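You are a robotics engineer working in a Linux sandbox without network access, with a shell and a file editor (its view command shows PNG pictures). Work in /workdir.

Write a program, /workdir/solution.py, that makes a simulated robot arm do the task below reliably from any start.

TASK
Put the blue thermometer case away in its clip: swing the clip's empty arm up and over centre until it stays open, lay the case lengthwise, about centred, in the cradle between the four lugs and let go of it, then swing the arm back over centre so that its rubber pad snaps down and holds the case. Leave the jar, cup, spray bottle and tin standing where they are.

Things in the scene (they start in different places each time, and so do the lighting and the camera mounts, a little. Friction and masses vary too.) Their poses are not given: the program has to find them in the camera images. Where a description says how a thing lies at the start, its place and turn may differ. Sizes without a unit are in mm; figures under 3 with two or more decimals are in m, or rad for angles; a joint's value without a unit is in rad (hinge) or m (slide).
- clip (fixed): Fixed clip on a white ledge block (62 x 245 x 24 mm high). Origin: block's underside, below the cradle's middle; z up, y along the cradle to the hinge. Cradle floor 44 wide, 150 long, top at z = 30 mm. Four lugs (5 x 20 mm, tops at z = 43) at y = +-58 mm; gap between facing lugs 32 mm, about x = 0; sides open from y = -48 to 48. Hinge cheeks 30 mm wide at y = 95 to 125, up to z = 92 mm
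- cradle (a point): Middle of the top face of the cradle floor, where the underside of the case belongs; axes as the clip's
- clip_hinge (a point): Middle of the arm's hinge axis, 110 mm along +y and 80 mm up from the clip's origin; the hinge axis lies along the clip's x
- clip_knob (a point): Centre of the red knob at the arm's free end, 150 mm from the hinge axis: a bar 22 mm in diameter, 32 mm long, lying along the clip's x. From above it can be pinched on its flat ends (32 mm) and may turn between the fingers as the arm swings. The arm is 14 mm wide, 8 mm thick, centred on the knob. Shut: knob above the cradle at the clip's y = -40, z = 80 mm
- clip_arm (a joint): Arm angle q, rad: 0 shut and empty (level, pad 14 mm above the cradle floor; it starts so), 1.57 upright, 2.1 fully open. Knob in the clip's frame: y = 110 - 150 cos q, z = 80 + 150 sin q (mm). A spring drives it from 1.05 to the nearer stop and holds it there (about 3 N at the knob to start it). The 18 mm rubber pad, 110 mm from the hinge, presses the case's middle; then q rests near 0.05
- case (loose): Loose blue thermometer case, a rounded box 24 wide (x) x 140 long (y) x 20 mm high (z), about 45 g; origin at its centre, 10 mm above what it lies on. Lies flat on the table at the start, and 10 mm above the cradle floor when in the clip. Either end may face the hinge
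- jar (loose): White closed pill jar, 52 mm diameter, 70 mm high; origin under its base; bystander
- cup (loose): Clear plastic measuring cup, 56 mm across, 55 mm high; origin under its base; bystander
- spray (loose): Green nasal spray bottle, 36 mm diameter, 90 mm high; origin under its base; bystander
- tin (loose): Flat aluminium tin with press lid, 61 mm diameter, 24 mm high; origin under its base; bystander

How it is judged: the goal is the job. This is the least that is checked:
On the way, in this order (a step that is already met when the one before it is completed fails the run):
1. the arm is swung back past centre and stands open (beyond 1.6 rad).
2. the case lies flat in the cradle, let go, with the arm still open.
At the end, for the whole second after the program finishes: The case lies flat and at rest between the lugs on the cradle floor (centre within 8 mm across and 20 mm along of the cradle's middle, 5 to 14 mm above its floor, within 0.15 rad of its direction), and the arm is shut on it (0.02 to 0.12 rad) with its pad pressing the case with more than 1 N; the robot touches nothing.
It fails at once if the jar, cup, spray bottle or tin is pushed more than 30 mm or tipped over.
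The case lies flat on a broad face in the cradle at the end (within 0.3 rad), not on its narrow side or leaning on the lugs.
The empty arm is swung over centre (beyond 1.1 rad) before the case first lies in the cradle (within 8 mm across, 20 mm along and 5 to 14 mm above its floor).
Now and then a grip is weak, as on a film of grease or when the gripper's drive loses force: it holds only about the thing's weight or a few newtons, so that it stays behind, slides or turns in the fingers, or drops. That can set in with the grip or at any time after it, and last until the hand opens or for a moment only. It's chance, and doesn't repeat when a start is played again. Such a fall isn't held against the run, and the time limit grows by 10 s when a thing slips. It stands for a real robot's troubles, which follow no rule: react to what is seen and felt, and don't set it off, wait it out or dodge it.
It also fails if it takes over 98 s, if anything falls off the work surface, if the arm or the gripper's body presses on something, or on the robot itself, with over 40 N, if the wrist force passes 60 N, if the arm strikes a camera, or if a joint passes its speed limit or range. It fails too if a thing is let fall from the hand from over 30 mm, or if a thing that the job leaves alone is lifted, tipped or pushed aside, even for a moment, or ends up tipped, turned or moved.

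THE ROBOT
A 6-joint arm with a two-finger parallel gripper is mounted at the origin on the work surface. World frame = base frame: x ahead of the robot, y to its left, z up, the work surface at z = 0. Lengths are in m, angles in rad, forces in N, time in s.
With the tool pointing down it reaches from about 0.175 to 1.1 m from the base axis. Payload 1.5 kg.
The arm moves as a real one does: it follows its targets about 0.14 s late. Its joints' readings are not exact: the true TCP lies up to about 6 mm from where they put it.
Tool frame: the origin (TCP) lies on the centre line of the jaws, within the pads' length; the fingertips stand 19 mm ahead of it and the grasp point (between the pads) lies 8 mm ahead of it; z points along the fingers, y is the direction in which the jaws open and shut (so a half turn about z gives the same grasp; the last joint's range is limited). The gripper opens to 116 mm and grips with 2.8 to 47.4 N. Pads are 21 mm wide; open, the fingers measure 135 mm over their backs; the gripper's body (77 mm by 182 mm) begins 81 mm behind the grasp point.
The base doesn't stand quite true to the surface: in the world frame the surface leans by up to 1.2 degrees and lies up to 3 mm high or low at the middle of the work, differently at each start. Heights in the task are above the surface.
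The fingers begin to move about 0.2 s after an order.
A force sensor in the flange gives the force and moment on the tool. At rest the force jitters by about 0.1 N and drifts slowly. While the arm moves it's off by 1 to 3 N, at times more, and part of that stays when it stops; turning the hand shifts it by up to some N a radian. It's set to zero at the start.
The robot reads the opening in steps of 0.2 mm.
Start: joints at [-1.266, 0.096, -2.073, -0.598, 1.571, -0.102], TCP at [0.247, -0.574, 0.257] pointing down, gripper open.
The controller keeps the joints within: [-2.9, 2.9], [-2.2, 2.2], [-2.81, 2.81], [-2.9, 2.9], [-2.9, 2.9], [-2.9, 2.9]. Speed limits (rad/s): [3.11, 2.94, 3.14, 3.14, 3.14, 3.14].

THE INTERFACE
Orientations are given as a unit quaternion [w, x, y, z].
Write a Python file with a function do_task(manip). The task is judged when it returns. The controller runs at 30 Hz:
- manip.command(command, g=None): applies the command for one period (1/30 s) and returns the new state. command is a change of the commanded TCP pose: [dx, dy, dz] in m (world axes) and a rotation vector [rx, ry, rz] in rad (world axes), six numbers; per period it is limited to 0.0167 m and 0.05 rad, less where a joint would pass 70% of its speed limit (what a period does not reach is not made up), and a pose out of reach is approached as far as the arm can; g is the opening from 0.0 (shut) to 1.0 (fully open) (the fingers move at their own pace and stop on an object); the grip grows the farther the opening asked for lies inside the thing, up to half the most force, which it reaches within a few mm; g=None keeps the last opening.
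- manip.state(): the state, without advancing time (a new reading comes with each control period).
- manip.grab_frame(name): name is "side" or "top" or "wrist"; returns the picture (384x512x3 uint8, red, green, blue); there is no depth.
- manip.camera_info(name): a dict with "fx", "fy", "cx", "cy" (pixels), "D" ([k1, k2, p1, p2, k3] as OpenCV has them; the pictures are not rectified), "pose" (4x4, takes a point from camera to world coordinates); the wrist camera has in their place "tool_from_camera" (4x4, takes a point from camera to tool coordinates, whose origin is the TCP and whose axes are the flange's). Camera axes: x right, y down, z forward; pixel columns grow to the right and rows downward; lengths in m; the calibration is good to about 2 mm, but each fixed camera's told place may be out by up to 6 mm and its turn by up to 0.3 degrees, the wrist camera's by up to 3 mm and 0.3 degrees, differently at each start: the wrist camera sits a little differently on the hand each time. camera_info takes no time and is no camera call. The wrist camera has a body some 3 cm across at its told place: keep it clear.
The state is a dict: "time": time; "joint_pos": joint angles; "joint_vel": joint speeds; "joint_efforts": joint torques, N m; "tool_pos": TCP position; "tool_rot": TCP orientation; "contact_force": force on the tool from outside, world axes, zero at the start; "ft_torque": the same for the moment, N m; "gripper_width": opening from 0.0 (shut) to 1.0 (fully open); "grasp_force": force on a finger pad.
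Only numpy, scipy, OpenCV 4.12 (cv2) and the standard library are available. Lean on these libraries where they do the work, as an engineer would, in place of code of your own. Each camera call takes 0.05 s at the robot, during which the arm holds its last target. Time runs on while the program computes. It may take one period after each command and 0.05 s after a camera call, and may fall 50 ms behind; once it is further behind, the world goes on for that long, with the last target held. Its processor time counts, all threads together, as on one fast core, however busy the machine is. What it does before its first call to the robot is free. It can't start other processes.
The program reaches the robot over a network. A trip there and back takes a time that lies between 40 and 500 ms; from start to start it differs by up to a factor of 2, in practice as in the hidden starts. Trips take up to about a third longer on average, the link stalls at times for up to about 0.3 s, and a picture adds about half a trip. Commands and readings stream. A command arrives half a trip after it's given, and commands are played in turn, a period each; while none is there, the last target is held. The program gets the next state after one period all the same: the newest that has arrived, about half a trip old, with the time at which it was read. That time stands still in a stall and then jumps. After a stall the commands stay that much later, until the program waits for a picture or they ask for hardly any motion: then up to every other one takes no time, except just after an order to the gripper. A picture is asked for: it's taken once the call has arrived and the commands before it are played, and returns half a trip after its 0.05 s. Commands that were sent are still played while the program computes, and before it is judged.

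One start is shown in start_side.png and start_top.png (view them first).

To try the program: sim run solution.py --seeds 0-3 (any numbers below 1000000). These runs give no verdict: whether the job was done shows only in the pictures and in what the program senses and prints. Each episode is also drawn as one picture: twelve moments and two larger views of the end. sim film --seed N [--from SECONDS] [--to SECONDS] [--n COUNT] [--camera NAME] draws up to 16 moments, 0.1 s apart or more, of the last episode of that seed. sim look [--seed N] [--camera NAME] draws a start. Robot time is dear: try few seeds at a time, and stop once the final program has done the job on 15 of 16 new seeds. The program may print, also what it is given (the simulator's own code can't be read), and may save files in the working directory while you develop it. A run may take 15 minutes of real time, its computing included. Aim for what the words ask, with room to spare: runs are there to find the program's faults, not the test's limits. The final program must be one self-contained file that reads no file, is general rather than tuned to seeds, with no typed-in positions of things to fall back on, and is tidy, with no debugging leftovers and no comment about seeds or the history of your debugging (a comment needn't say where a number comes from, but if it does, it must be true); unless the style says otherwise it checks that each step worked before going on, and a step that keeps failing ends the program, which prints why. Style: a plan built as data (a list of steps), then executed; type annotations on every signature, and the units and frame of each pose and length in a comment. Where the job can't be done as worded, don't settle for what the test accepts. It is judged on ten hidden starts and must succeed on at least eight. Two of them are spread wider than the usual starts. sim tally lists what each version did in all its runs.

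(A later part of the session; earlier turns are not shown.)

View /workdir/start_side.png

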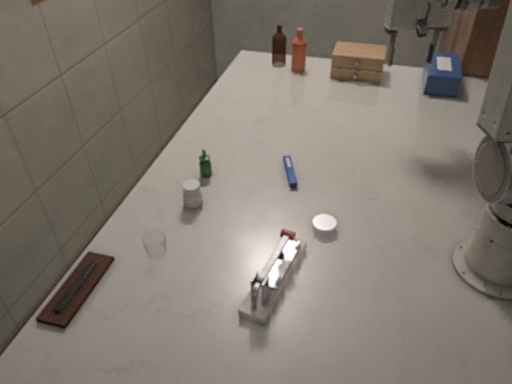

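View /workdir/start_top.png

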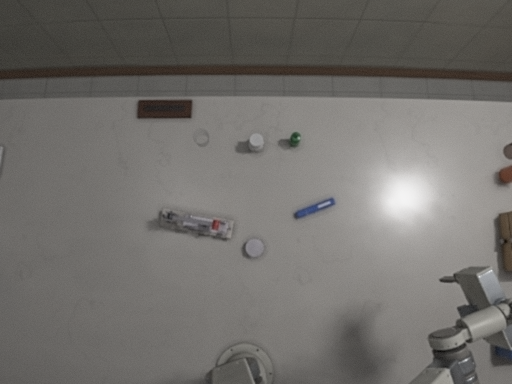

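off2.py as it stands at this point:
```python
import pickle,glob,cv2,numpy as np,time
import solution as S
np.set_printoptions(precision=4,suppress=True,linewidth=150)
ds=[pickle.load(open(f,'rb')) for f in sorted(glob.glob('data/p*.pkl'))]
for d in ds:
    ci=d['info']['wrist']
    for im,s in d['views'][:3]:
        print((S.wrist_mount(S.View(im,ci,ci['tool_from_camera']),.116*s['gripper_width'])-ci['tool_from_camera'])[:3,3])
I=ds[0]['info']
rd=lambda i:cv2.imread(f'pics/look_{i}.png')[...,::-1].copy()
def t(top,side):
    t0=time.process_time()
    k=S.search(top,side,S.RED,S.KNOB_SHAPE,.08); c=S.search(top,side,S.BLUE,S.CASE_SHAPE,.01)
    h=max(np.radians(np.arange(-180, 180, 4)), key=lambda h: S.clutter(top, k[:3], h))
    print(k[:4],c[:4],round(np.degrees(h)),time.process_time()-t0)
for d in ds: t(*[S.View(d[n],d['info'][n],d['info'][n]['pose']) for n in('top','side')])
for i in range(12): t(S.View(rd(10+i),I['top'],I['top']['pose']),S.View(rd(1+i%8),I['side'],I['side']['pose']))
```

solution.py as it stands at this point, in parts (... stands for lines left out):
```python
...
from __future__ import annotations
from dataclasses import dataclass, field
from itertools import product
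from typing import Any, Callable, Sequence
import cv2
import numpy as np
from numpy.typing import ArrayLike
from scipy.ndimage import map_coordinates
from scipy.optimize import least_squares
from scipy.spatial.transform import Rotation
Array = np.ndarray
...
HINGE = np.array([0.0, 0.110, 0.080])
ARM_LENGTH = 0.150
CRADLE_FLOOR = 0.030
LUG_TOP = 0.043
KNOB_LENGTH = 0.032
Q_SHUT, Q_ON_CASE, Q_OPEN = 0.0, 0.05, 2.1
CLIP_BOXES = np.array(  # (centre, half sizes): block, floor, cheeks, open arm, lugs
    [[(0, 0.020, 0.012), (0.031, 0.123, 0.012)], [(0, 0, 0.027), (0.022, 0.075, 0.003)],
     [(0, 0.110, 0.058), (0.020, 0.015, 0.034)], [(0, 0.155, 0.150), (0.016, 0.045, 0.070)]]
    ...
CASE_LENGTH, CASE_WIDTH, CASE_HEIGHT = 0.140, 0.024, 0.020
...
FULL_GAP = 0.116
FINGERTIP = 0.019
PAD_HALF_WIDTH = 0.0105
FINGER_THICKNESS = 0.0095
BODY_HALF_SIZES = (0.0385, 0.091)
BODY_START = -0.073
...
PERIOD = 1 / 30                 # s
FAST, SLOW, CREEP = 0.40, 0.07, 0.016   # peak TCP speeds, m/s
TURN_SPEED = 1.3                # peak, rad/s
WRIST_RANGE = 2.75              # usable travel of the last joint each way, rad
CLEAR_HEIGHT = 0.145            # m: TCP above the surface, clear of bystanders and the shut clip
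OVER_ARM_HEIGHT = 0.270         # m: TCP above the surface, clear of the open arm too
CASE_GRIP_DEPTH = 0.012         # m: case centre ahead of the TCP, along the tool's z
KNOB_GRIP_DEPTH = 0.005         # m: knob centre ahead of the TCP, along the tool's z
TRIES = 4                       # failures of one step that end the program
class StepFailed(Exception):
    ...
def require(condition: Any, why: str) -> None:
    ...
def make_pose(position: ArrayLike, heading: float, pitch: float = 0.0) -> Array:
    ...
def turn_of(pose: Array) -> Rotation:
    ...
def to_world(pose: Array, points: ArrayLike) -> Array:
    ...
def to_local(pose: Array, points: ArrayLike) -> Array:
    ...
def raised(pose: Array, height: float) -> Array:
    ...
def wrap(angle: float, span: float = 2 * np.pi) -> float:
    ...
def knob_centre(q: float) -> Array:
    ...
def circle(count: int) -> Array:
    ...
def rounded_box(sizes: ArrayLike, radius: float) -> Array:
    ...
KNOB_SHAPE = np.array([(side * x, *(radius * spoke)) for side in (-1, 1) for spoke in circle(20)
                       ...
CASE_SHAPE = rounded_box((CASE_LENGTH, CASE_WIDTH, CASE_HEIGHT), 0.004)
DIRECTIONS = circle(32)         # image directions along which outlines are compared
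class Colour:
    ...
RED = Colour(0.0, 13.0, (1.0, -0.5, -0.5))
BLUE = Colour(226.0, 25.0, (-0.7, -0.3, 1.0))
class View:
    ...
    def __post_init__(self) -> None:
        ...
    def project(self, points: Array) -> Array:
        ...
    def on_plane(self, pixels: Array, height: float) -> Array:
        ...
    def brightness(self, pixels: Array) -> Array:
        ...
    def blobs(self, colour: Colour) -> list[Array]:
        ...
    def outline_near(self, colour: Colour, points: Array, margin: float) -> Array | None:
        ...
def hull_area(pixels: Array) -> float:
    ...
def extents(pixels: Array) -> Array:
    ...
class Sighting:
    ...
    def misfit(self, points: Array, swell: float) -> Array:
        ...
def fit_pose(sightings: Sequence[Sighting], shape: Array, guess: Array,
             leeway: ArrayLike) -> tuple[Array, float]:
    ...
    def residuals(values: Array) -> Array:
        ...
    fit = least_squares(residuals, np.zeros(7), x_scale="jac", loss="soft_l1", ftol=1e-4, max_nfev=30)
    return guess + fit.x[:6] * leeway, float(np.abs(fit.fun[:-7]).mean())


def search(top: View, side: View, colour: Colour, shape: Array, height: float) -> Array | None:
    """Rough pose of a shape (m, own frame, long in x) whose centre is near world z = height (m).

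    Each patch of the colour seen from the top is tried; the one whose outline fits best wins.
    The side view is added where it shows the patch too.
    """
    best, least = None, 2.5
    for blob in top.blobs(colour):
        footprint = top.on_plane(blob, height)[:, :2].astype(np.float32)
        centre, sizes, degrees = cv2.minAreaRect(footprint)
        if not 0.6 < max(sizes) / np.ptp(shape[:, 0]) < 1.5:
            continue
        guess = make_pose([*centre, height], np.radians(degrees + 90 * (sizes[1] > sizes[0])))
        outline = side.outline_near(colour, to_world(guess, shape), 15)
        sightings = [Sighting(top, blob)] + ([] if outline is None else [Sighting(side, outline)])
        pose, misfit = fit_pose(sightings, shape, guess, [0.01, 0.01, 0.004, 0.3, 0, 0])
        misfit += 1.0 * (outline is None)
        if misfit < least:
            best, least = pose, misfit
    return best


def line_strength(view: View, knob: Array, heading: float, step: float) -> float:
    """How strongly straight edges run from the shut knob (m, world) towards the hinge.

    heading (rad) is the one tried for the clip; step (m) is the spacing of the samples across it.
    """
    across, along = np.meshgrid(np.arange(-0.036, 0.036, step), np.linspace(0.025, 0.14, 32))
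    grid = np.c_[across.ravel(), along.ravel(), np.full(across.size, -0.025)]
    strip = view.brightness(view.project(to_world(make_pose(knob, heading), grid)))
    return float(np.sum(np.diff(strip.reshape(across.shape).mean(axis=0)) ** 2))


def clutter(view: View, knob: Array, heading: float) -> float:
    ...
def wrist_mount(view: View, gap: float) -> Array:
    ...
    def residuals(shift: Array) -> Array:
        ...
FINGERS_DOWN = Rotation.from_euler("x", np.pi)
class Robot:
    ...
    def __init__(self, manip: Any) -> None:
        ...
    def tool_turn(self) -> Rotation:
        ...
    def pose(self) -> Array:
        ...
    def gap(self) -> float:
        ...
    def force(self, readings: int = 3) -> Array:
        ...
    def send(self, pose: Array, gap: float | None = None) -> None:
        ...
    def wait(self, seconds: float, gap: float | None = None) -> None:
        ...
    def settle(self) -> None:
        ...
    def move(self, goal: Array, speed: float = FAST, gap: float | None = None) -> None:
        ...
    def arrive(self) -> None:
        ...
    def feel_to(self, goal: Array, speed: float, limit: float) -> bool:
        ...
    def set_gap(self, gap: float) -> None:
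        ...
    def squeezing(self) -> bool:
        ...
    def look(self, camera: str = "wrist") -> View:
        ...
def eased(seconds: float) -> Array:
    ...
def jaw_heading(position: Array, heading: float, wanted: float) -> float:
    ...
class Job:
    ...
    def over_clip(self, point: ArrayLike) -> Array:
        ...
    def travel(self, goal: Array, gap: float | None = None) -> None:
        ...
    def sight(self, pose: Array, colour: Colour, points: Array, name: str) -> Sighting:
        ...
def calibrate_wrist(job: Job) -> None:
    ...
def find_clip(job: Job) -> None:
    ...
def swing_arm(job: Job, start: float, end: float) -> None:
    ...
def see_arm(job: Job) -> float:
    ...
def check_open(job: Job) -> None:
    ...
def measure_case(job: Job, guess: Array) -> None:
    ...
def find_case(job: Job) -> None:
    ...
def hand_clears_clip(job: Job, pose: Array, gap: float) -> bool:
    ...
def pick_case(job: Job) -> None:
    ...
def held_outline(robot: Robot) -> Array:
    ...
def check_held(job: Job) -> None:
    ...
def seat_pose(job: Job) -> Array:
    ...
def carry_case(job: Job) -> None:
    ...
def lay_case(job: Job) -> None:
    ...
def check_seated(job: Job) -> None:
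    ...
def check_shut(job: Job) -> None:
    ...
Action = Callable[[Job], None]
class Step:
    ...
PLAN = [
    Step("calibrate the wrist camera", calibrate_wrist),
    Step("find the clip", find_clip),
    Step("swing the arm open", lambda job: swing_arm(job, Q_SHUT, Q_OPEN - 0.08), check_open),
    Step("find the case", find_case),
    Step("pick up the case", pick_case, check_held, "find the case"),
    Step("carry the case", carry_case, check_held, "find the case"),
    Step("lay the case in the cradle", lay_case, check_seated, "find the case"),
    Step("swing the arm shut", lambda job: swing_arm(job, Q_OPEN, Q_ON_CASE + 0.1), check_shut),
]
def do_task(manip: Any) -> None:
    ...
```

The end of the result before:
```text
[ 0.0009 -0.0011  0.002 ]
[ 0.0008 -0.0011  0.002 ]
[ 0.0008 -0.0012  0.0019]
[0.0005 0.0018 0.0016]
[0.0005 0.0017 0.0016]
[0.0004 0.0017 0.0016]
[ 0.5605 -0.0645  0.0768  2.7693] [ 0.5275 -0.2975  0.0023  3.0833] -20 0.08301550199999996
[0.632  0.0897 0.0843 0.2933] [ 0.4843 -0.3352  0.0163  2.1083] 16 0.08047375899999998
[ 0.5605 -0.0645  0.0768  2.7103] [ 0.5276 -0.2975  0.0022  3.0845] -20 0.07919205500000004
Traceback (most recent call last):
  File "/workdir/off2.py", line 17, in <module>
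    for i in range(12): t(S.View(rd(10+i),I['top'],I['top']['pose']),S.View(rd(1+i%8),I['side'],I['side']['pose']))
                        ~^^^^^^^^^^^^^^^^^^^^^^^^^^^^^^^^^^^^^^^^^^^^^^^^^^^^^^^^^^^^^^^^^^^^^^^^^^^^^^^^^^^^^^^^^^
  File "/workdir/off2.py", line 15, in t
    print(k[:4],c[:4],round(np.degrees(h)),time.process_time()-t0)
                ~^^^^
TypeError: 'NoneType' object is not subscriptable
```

```bash
cd /workdir; python3 - <<'E'
s=open('solution.py').read()
a=s.index('    Each patch of the colour seen from the top'); b=s.index('def line_strength')
s=s[:a]+'''    Each patch of the colour seen from the top is tried; the one that fits best in both views wins.
    """
    leeway = [0.02, 0.02, 0.002, 0.3, 0, 0]
    best, least = None, 3.0     # pixels, summed over the views
    for blob in top.blobs(colour):
        footprint = top.on_plane(blob, height)[:, :2].astype(np.float32)
        centre, sizes, degrees = cv2.minAreaRect(footprint)
        if not 0.6 < max(sizes) / np.ptp(shape[:, 0]) < 1.5:
            continue
        guess = make_pose([*centre, height], np.radians(degrees + 90 * (sizes[1] > sizes[0])))
        pose, misfit = fit_pose([Sighting(top, blob)], shape, guess, leeway)
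        outline = side.outline_near(colour, to_world(pose, shape), 20)
        misfit += 1.5 if outline is None else min(fit_pose([Sighting(side, outline)], shape, pose, leeway)[1], 2.0)
        if misfit < least:
            best, least = pose, misfit
    return best


'''+s[b:]
open('solution.py','w').write(s)
E
sed -i 's/rd(1+i%8),I/rd(1+i%8),I/; s/print(k\[:4\],c\[:4\]/print(k[:4],None if c is None else c[:4]/' off2.py; python3 off2.py
cat > dev.py <<'E'
import sys, pickle, glob, numpy as np, types, time
src=open('/workdir/solution.py').read()
S=types.ModuleType('S'); sys.modules['S']=S; exec(compile(src,'solution.py','exec'),S.__dict__)
np.set_printoptions(precision=4,suppress=True,linewidth=160)
class Rec:
    def __init__(s,m): s.m=m; s.log=[]; s.frames=[]
    def command(s,c,g=None):
        st=s.m.command(c,g); s.log.append((st,np.array(c),g)); return st
    def state(s): return s.m.state()
    def camera_info(s,n): return s.m.camera_info(n)
    def grab_frame(s,n):
        im=s.m.grab_frame(n); s.frames.append((n,im,s.m.state(),s.m.camera_info(n))); return im
_f=S.fit_pose
def fp(si,*a):
    r=_f(si,*a)
    if len(si)>1: print('     fit',r[0][:5],round(r[1],2))
    return r
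S.fit_pose=fp
_w=S.wrist_mount
def wm(v,g):
    r=_w(v,g); print('     mount',(r-v.placement)[:3,3]); return r
S.wrist_mount=wm
_e=S.Robot.feel_to
def ft(self,goal,sp,lim):
    r=_e(self,goal,sp,lim); print('     feel',r,self.pose()[:3]-goal[:3]); return r
S.Robot.feel_to=ft
def hook(S): pass
def do_task(m):
    r=Rec(m)
    try: S.do_task(r)
    finally: pickle.dump((r.log,r.frames),open(f'data/r{len(glob.glob("data/r*.pkl")):03d}.pkl','wb'))
E
sim run dev.py --seeds 2
```

```text
[ 0.0009 -0.0011  0.002 ]
[ 0.0008 -0.0011  0.002 ]
[ 0.0008 -0.0012  0.0019]
[0.0005 0.0018 0.0016]
[0.0005 0.0017 0.0016]
[0.0004 0.0017 0.0016]
[ 0.5626 -0.0643  0.08    2.8061] [ 0.5269 -0.296   0.01    3.0839] -20 0.09335005600000013
[0.6323 0.0901 0.08   0.2924] [ 0.4841 -0.3368  0.01    2.106 ] 16 0.08987242699999998
[ 0.5627 -0.0643  0.08    2.7369] [ 0.5271 -0.296   0.01    3.0855] -16 0.09122172699999997
[0.6324 0.0998 0.08   0.292 ] [ 0.4779 -0.3285  0.01    2.1036] 16 0.08168591000000003
[ 0.6181 -0.0047  0.08    2.875 ] [ 0.4618 -0.1615  0.01    2.2958] -12 0.07371423600000004
[ 0.6449 -0.0926  0.08    0.0355] [ 0.4447 -0.3456  0.0099  1.9887] 0 0.09411283899999989
[0.5034 0.1174 0.08   2.8852] [ 0.5426 -0.1396  0.0099  1.9148] -16 0.09795213499999988
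[ 0.5679 -0.0227  0.08    3.0276] [ 0.5076 -0.3614  0.0099  0.9201] -4 0.09727359700000004
[0.5302 0.0051 0.08   3.0363] [ 0.5161 -0.2467  0.01    0.5955] -8 0.0874095829999999
[0.4829 0.0778 0.08   2.8811] [ 0.4723 -0.2934  0.0099  1.9117] -12 0.076693801
[0.4535 0.0199 0.08   0.1518] [ 0.4914 -0.3444  0.01    0.1441] 12 0.09288185799999993
[ 0.6547 -0.1017  0.08    0.2069] [ 0.4963 -0.1929  0.01    1.9431] 8 0.10529902099999999
[ 0.5238 -0.08    0.08    2.9049] [ 0.464  -0.394   0.01    2.7026] -8 0.058636533000000046
[ 0.621  -0.0279  0.08    2.8394] [ 0.4758 -0.2772  0.0099  1.5523] -16 0.06434691699999995
seed 2: ran (50.41 s, 0.22 s of it while the program computed)
  peaks (forces smoothed over 0.04 s; joint_speed as a share of its limit): {'wrist_N': 33.21, 'joint_speed': 0.56}
  printed:
         mount [ 0.0015 -0.0008  0.0008]
      0.2 s  done: calibrate the wrist camera
         fit [ 0.6091  0.0184  0.0824 -0.3077  0.    ] 0.33
         fit [ 0.6091  0.0185  0.0823 -0.2837  0.    ] 0.41
      5.2 s  done: find the clip
         feel True [-0.0004  0.0001  0.0006]
         fit [ 0.6719  0.2339  0.2162 -0.2837  0.    ] 0.46
     16.6 s  done: swing the arm open
         fit [ 0.454  -0.1338  0.0097 -0.856  -0.0294] 0.25
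     21.3 s  done: find the case
         feel True [-0.0003  0.0012 -0.0003]
     26.4 s  done: pick up the case
     28.9 s  done: carry the case
    moved 0.5972387912922272
         feel False [0.0022 0.001  0.005 ]
         fit [ 0.6224  0.0572  0.0413 -1.8562 -0.0035] 0.32
    seated 0.0018184972698333632 0.0009357761979744 -0.0010238621390370878 -0.0017020423343141466 -0.0035027529017233197
     36.0 s  done: lay the case in the cradle
         feel True [-0.0012 -0.0001 -0.0004]
         fit [ 0.6091  0.0186  0.0907 -0.2837  0.    ] 0.39
    q 0.05620788787458166
     49.0 s  done: swing the arm shut
seed 2 drawn, picture: /workdir/pics/film_5_2.png
1 run
```

View /workdir/pics/film_5_2.png

```bash
cd /workdir; python3 -c "import matplotlib" ; cat > plot.py <<'E'
import pickle,sys,glob,numpy as np,cv2
f=sorted(glob.glob('data/r*.pkl'))[int(sys.argv[1])]
log,fr=pickle.load(open(f,'rb'))
t=np.array([s['time'] for s,_,_ in log])
W=1800
def panel(Y,lo,hi,name,step):
    im=np.full((230,W,3),255,np.uint8); Y=np.array(Y).reshape(len(t),-1)
    for v in np.arange(lo,hi,step):
        y=int(229-(v-lo)/(hi-lo)*229); cv2.line(im,(0,y),(W,y),(220,)*3); cv2.putText(im,f'{v:g}',(0,y),0,.4,0)
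    for v in range(0,int(t[-1]),2):
        x=int(v/t[-1]*W); cv2.line(im,(x,0),(x,230),(230,)*3); cv2.putText(im,str(v),(x,12),0,.4,0)
    for y,c in zip(Y.T,[(0,0,255),(0,160,0),(255,0,0)]):
        cv2.polylines(im,[np.c_[t/t[-1]*W,229-(y-lo)/(hi-lo)*229].astype(np.int32)],False,c)
    cv2.putText(im,name,(40,30),0,.6,0); return im
g=lambda k:np.array([s[k] for s,_,_ in log])
P=[panel(g('contact_force'),-35,35,'F',10),panel(g('grasp_force'),-5,30,'grip',5),panel(g('gripper_width')*116,10,60,'gap',10),panel(g('tool_pos')[:,2]*1000,0,300,'z',50)]
cv2.imwrite('p.png',np.vstack(P))
ims=[cv2.putText(f[1][...,::-1].copy(),f"{f[2]['time']:.1f}",(5,20),0,.7,(0,255,255),2) for f in fr if f[0]=='wrist']
while len(ims)%4: ims.append(ims[0]*0)
cv2.imwrite('w.png',np.vstack([np.hstack(ims[i:i+4]) for i in range(0,len(ims),4)]))
E
python3 plot.py -1
```

View /workdir/p.png

View /workdir/w.png

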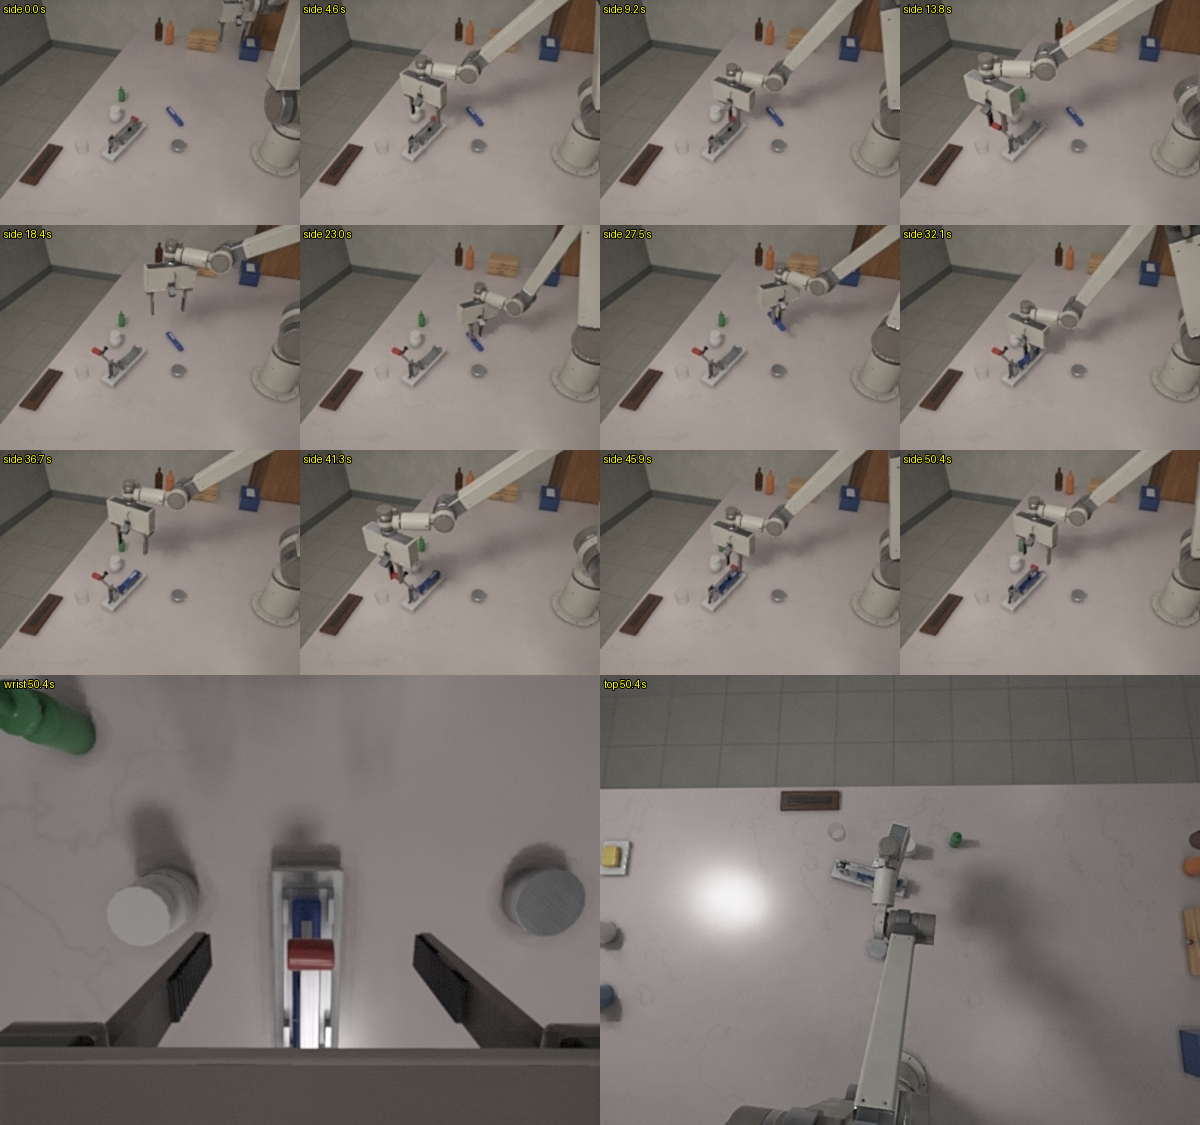

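```text
Traceback (most recent call last):
  File "<string>", line 1, in <module>
    import matplotlib
ModuleNotFoundError: No module named 'matplotlib'
```

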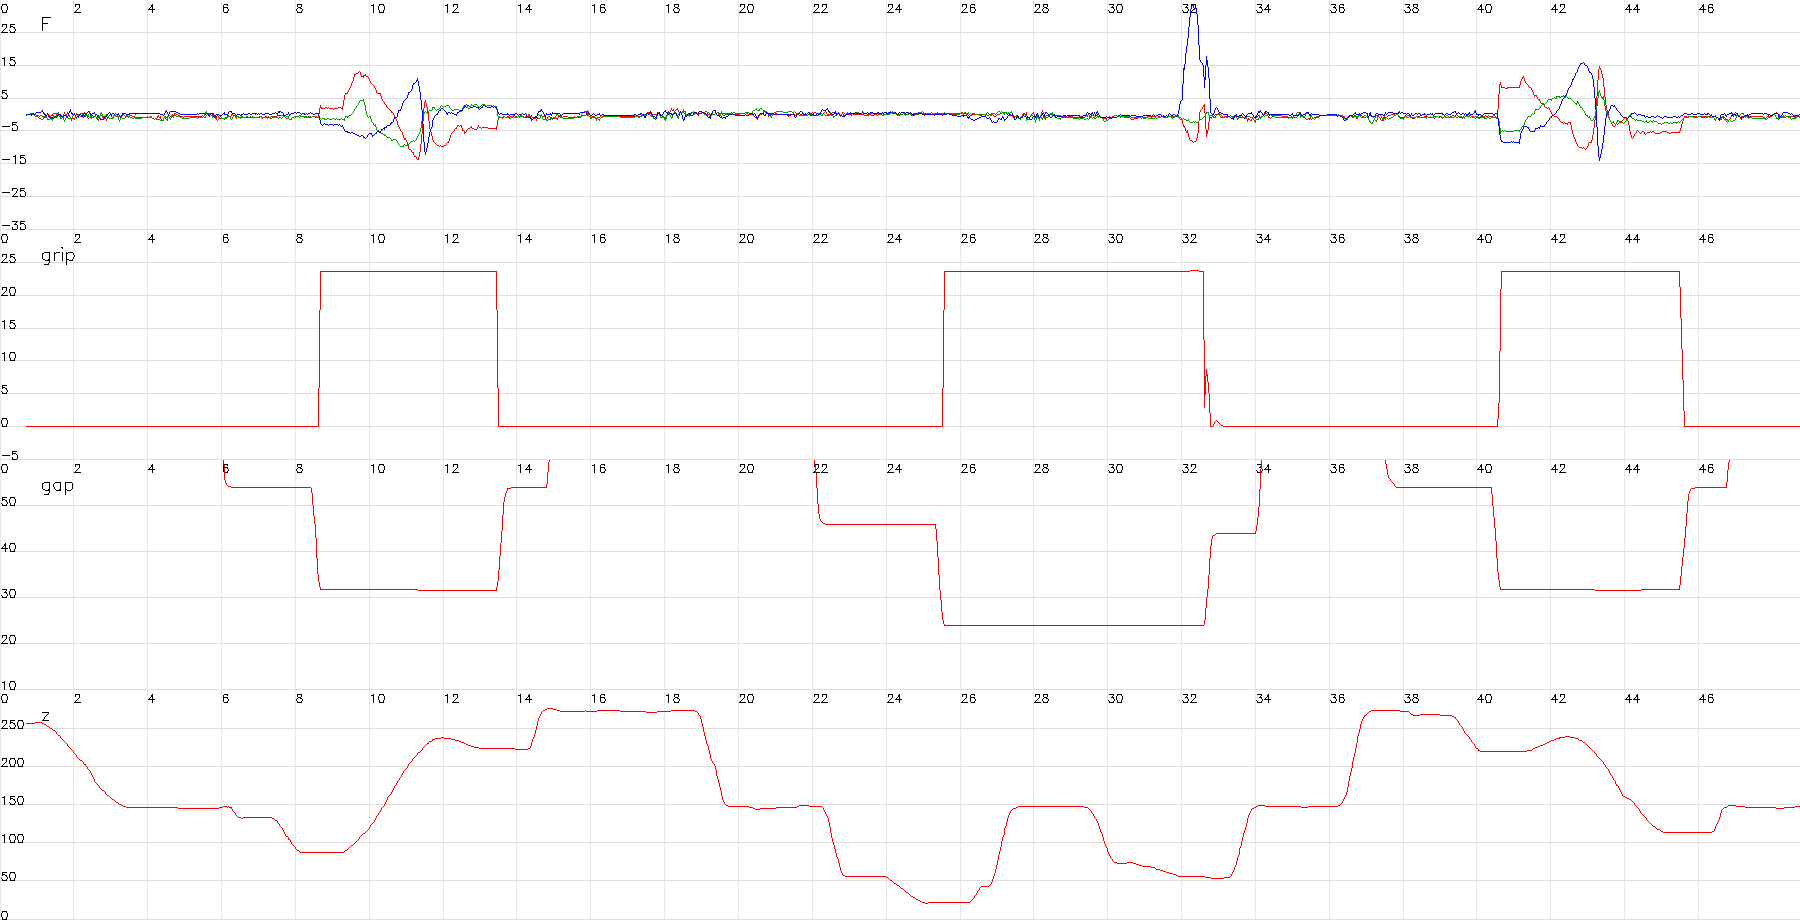

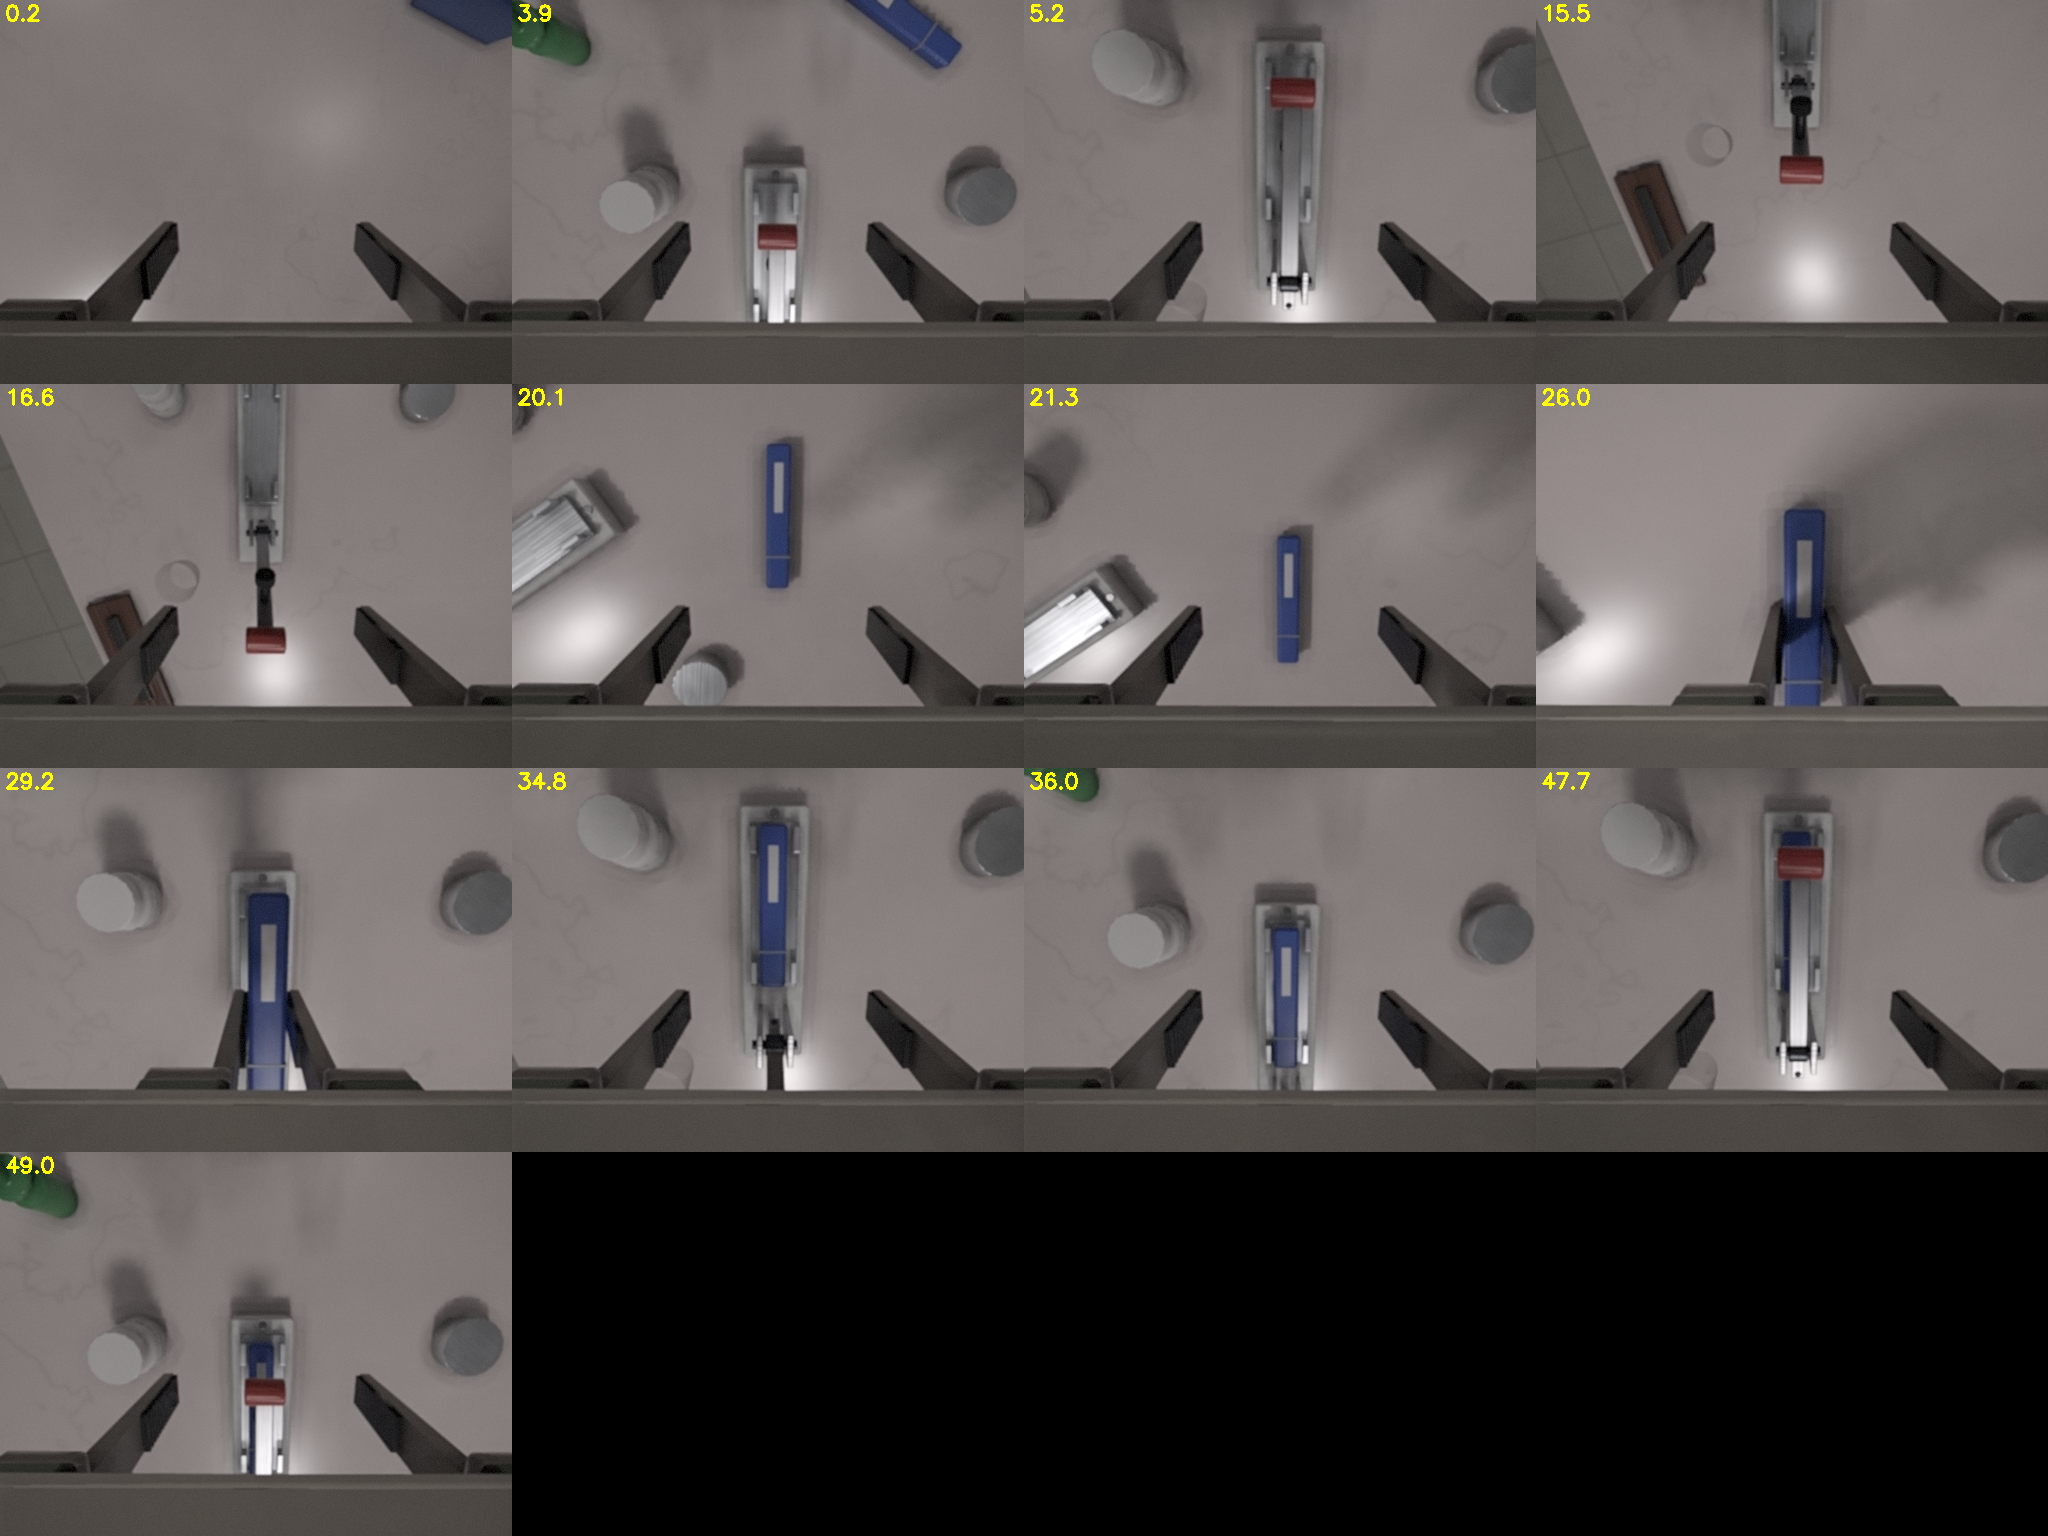

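```bash
cd /workdir; cat > off3.py <<'E'
import pickle,numpy as np,cv2,solution as S
np.set_printoptions(precision=1,suppress=True,linewidth=150)
log,fr=pickle.load(open('data/r000.pkl','rb'))
W=[f for f in fr if f[0]=='wrist']
im=W[3][1].astype(float); t=np.median(im,axis=(0,1)); im*=t.mean()/t
for n,p in (('knob',im[162:180,250:282]),('tray',im[180:220,118:130])):
    m=p.reshape(-1,3).mean(0); print(n,m,cv2.cvtColor(np.float32([[m]]),cv2.COLOR_RGB2HSV))
im=W[5][1].astype(float); t=np.median(im,axis=(0,1)); im*=t.mean()/t
m=im[140:165,258:274].reshape(-1,3).mean(0); print(m,cv2.cvtColor(np.float32([[m]]),cv2.COLOR_RGB2HSV))
for f in fr:
    v=S.View(f[1],f[3],np.eye(4)); print(f[0],[(b.mean(0),round(S.hull_area(b))) for b in v.blobs(S.RED)])
E
python3 off3.py
```

```text
knob [105.3  61.1  62.1] [[[358.7   0.4 105.3]]]
tray [49.9 40.8 37. ] [[[17.5  0.3 49.9]]]
[ 45.8  60.6 105.8] [[[225.2   0.6 105.8]]]
wrist []
top [(array([240.9, 174.1]), 70)]
side [(array([234.7, 207.3]), 116)]
wrist [(array([265. , 236.1]), 951)]
wrist [(array([271.3,  92.3]), 1352)]
wrist [(array([266.9, 169.2]), 1199)]
wrist [(array([265.7, 257.8]), 991)]
top [(array([165.4, 143.6]), 73)]
side [(array([168.1, 221.3]), 186)]
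wrist []
wrist []
wrist []
wrist []
wrist []
wrist []
wrist [(array([266.3,  95.7]), 1424)]
wrist [(array([265.5, 240.3]), 1020)]
```

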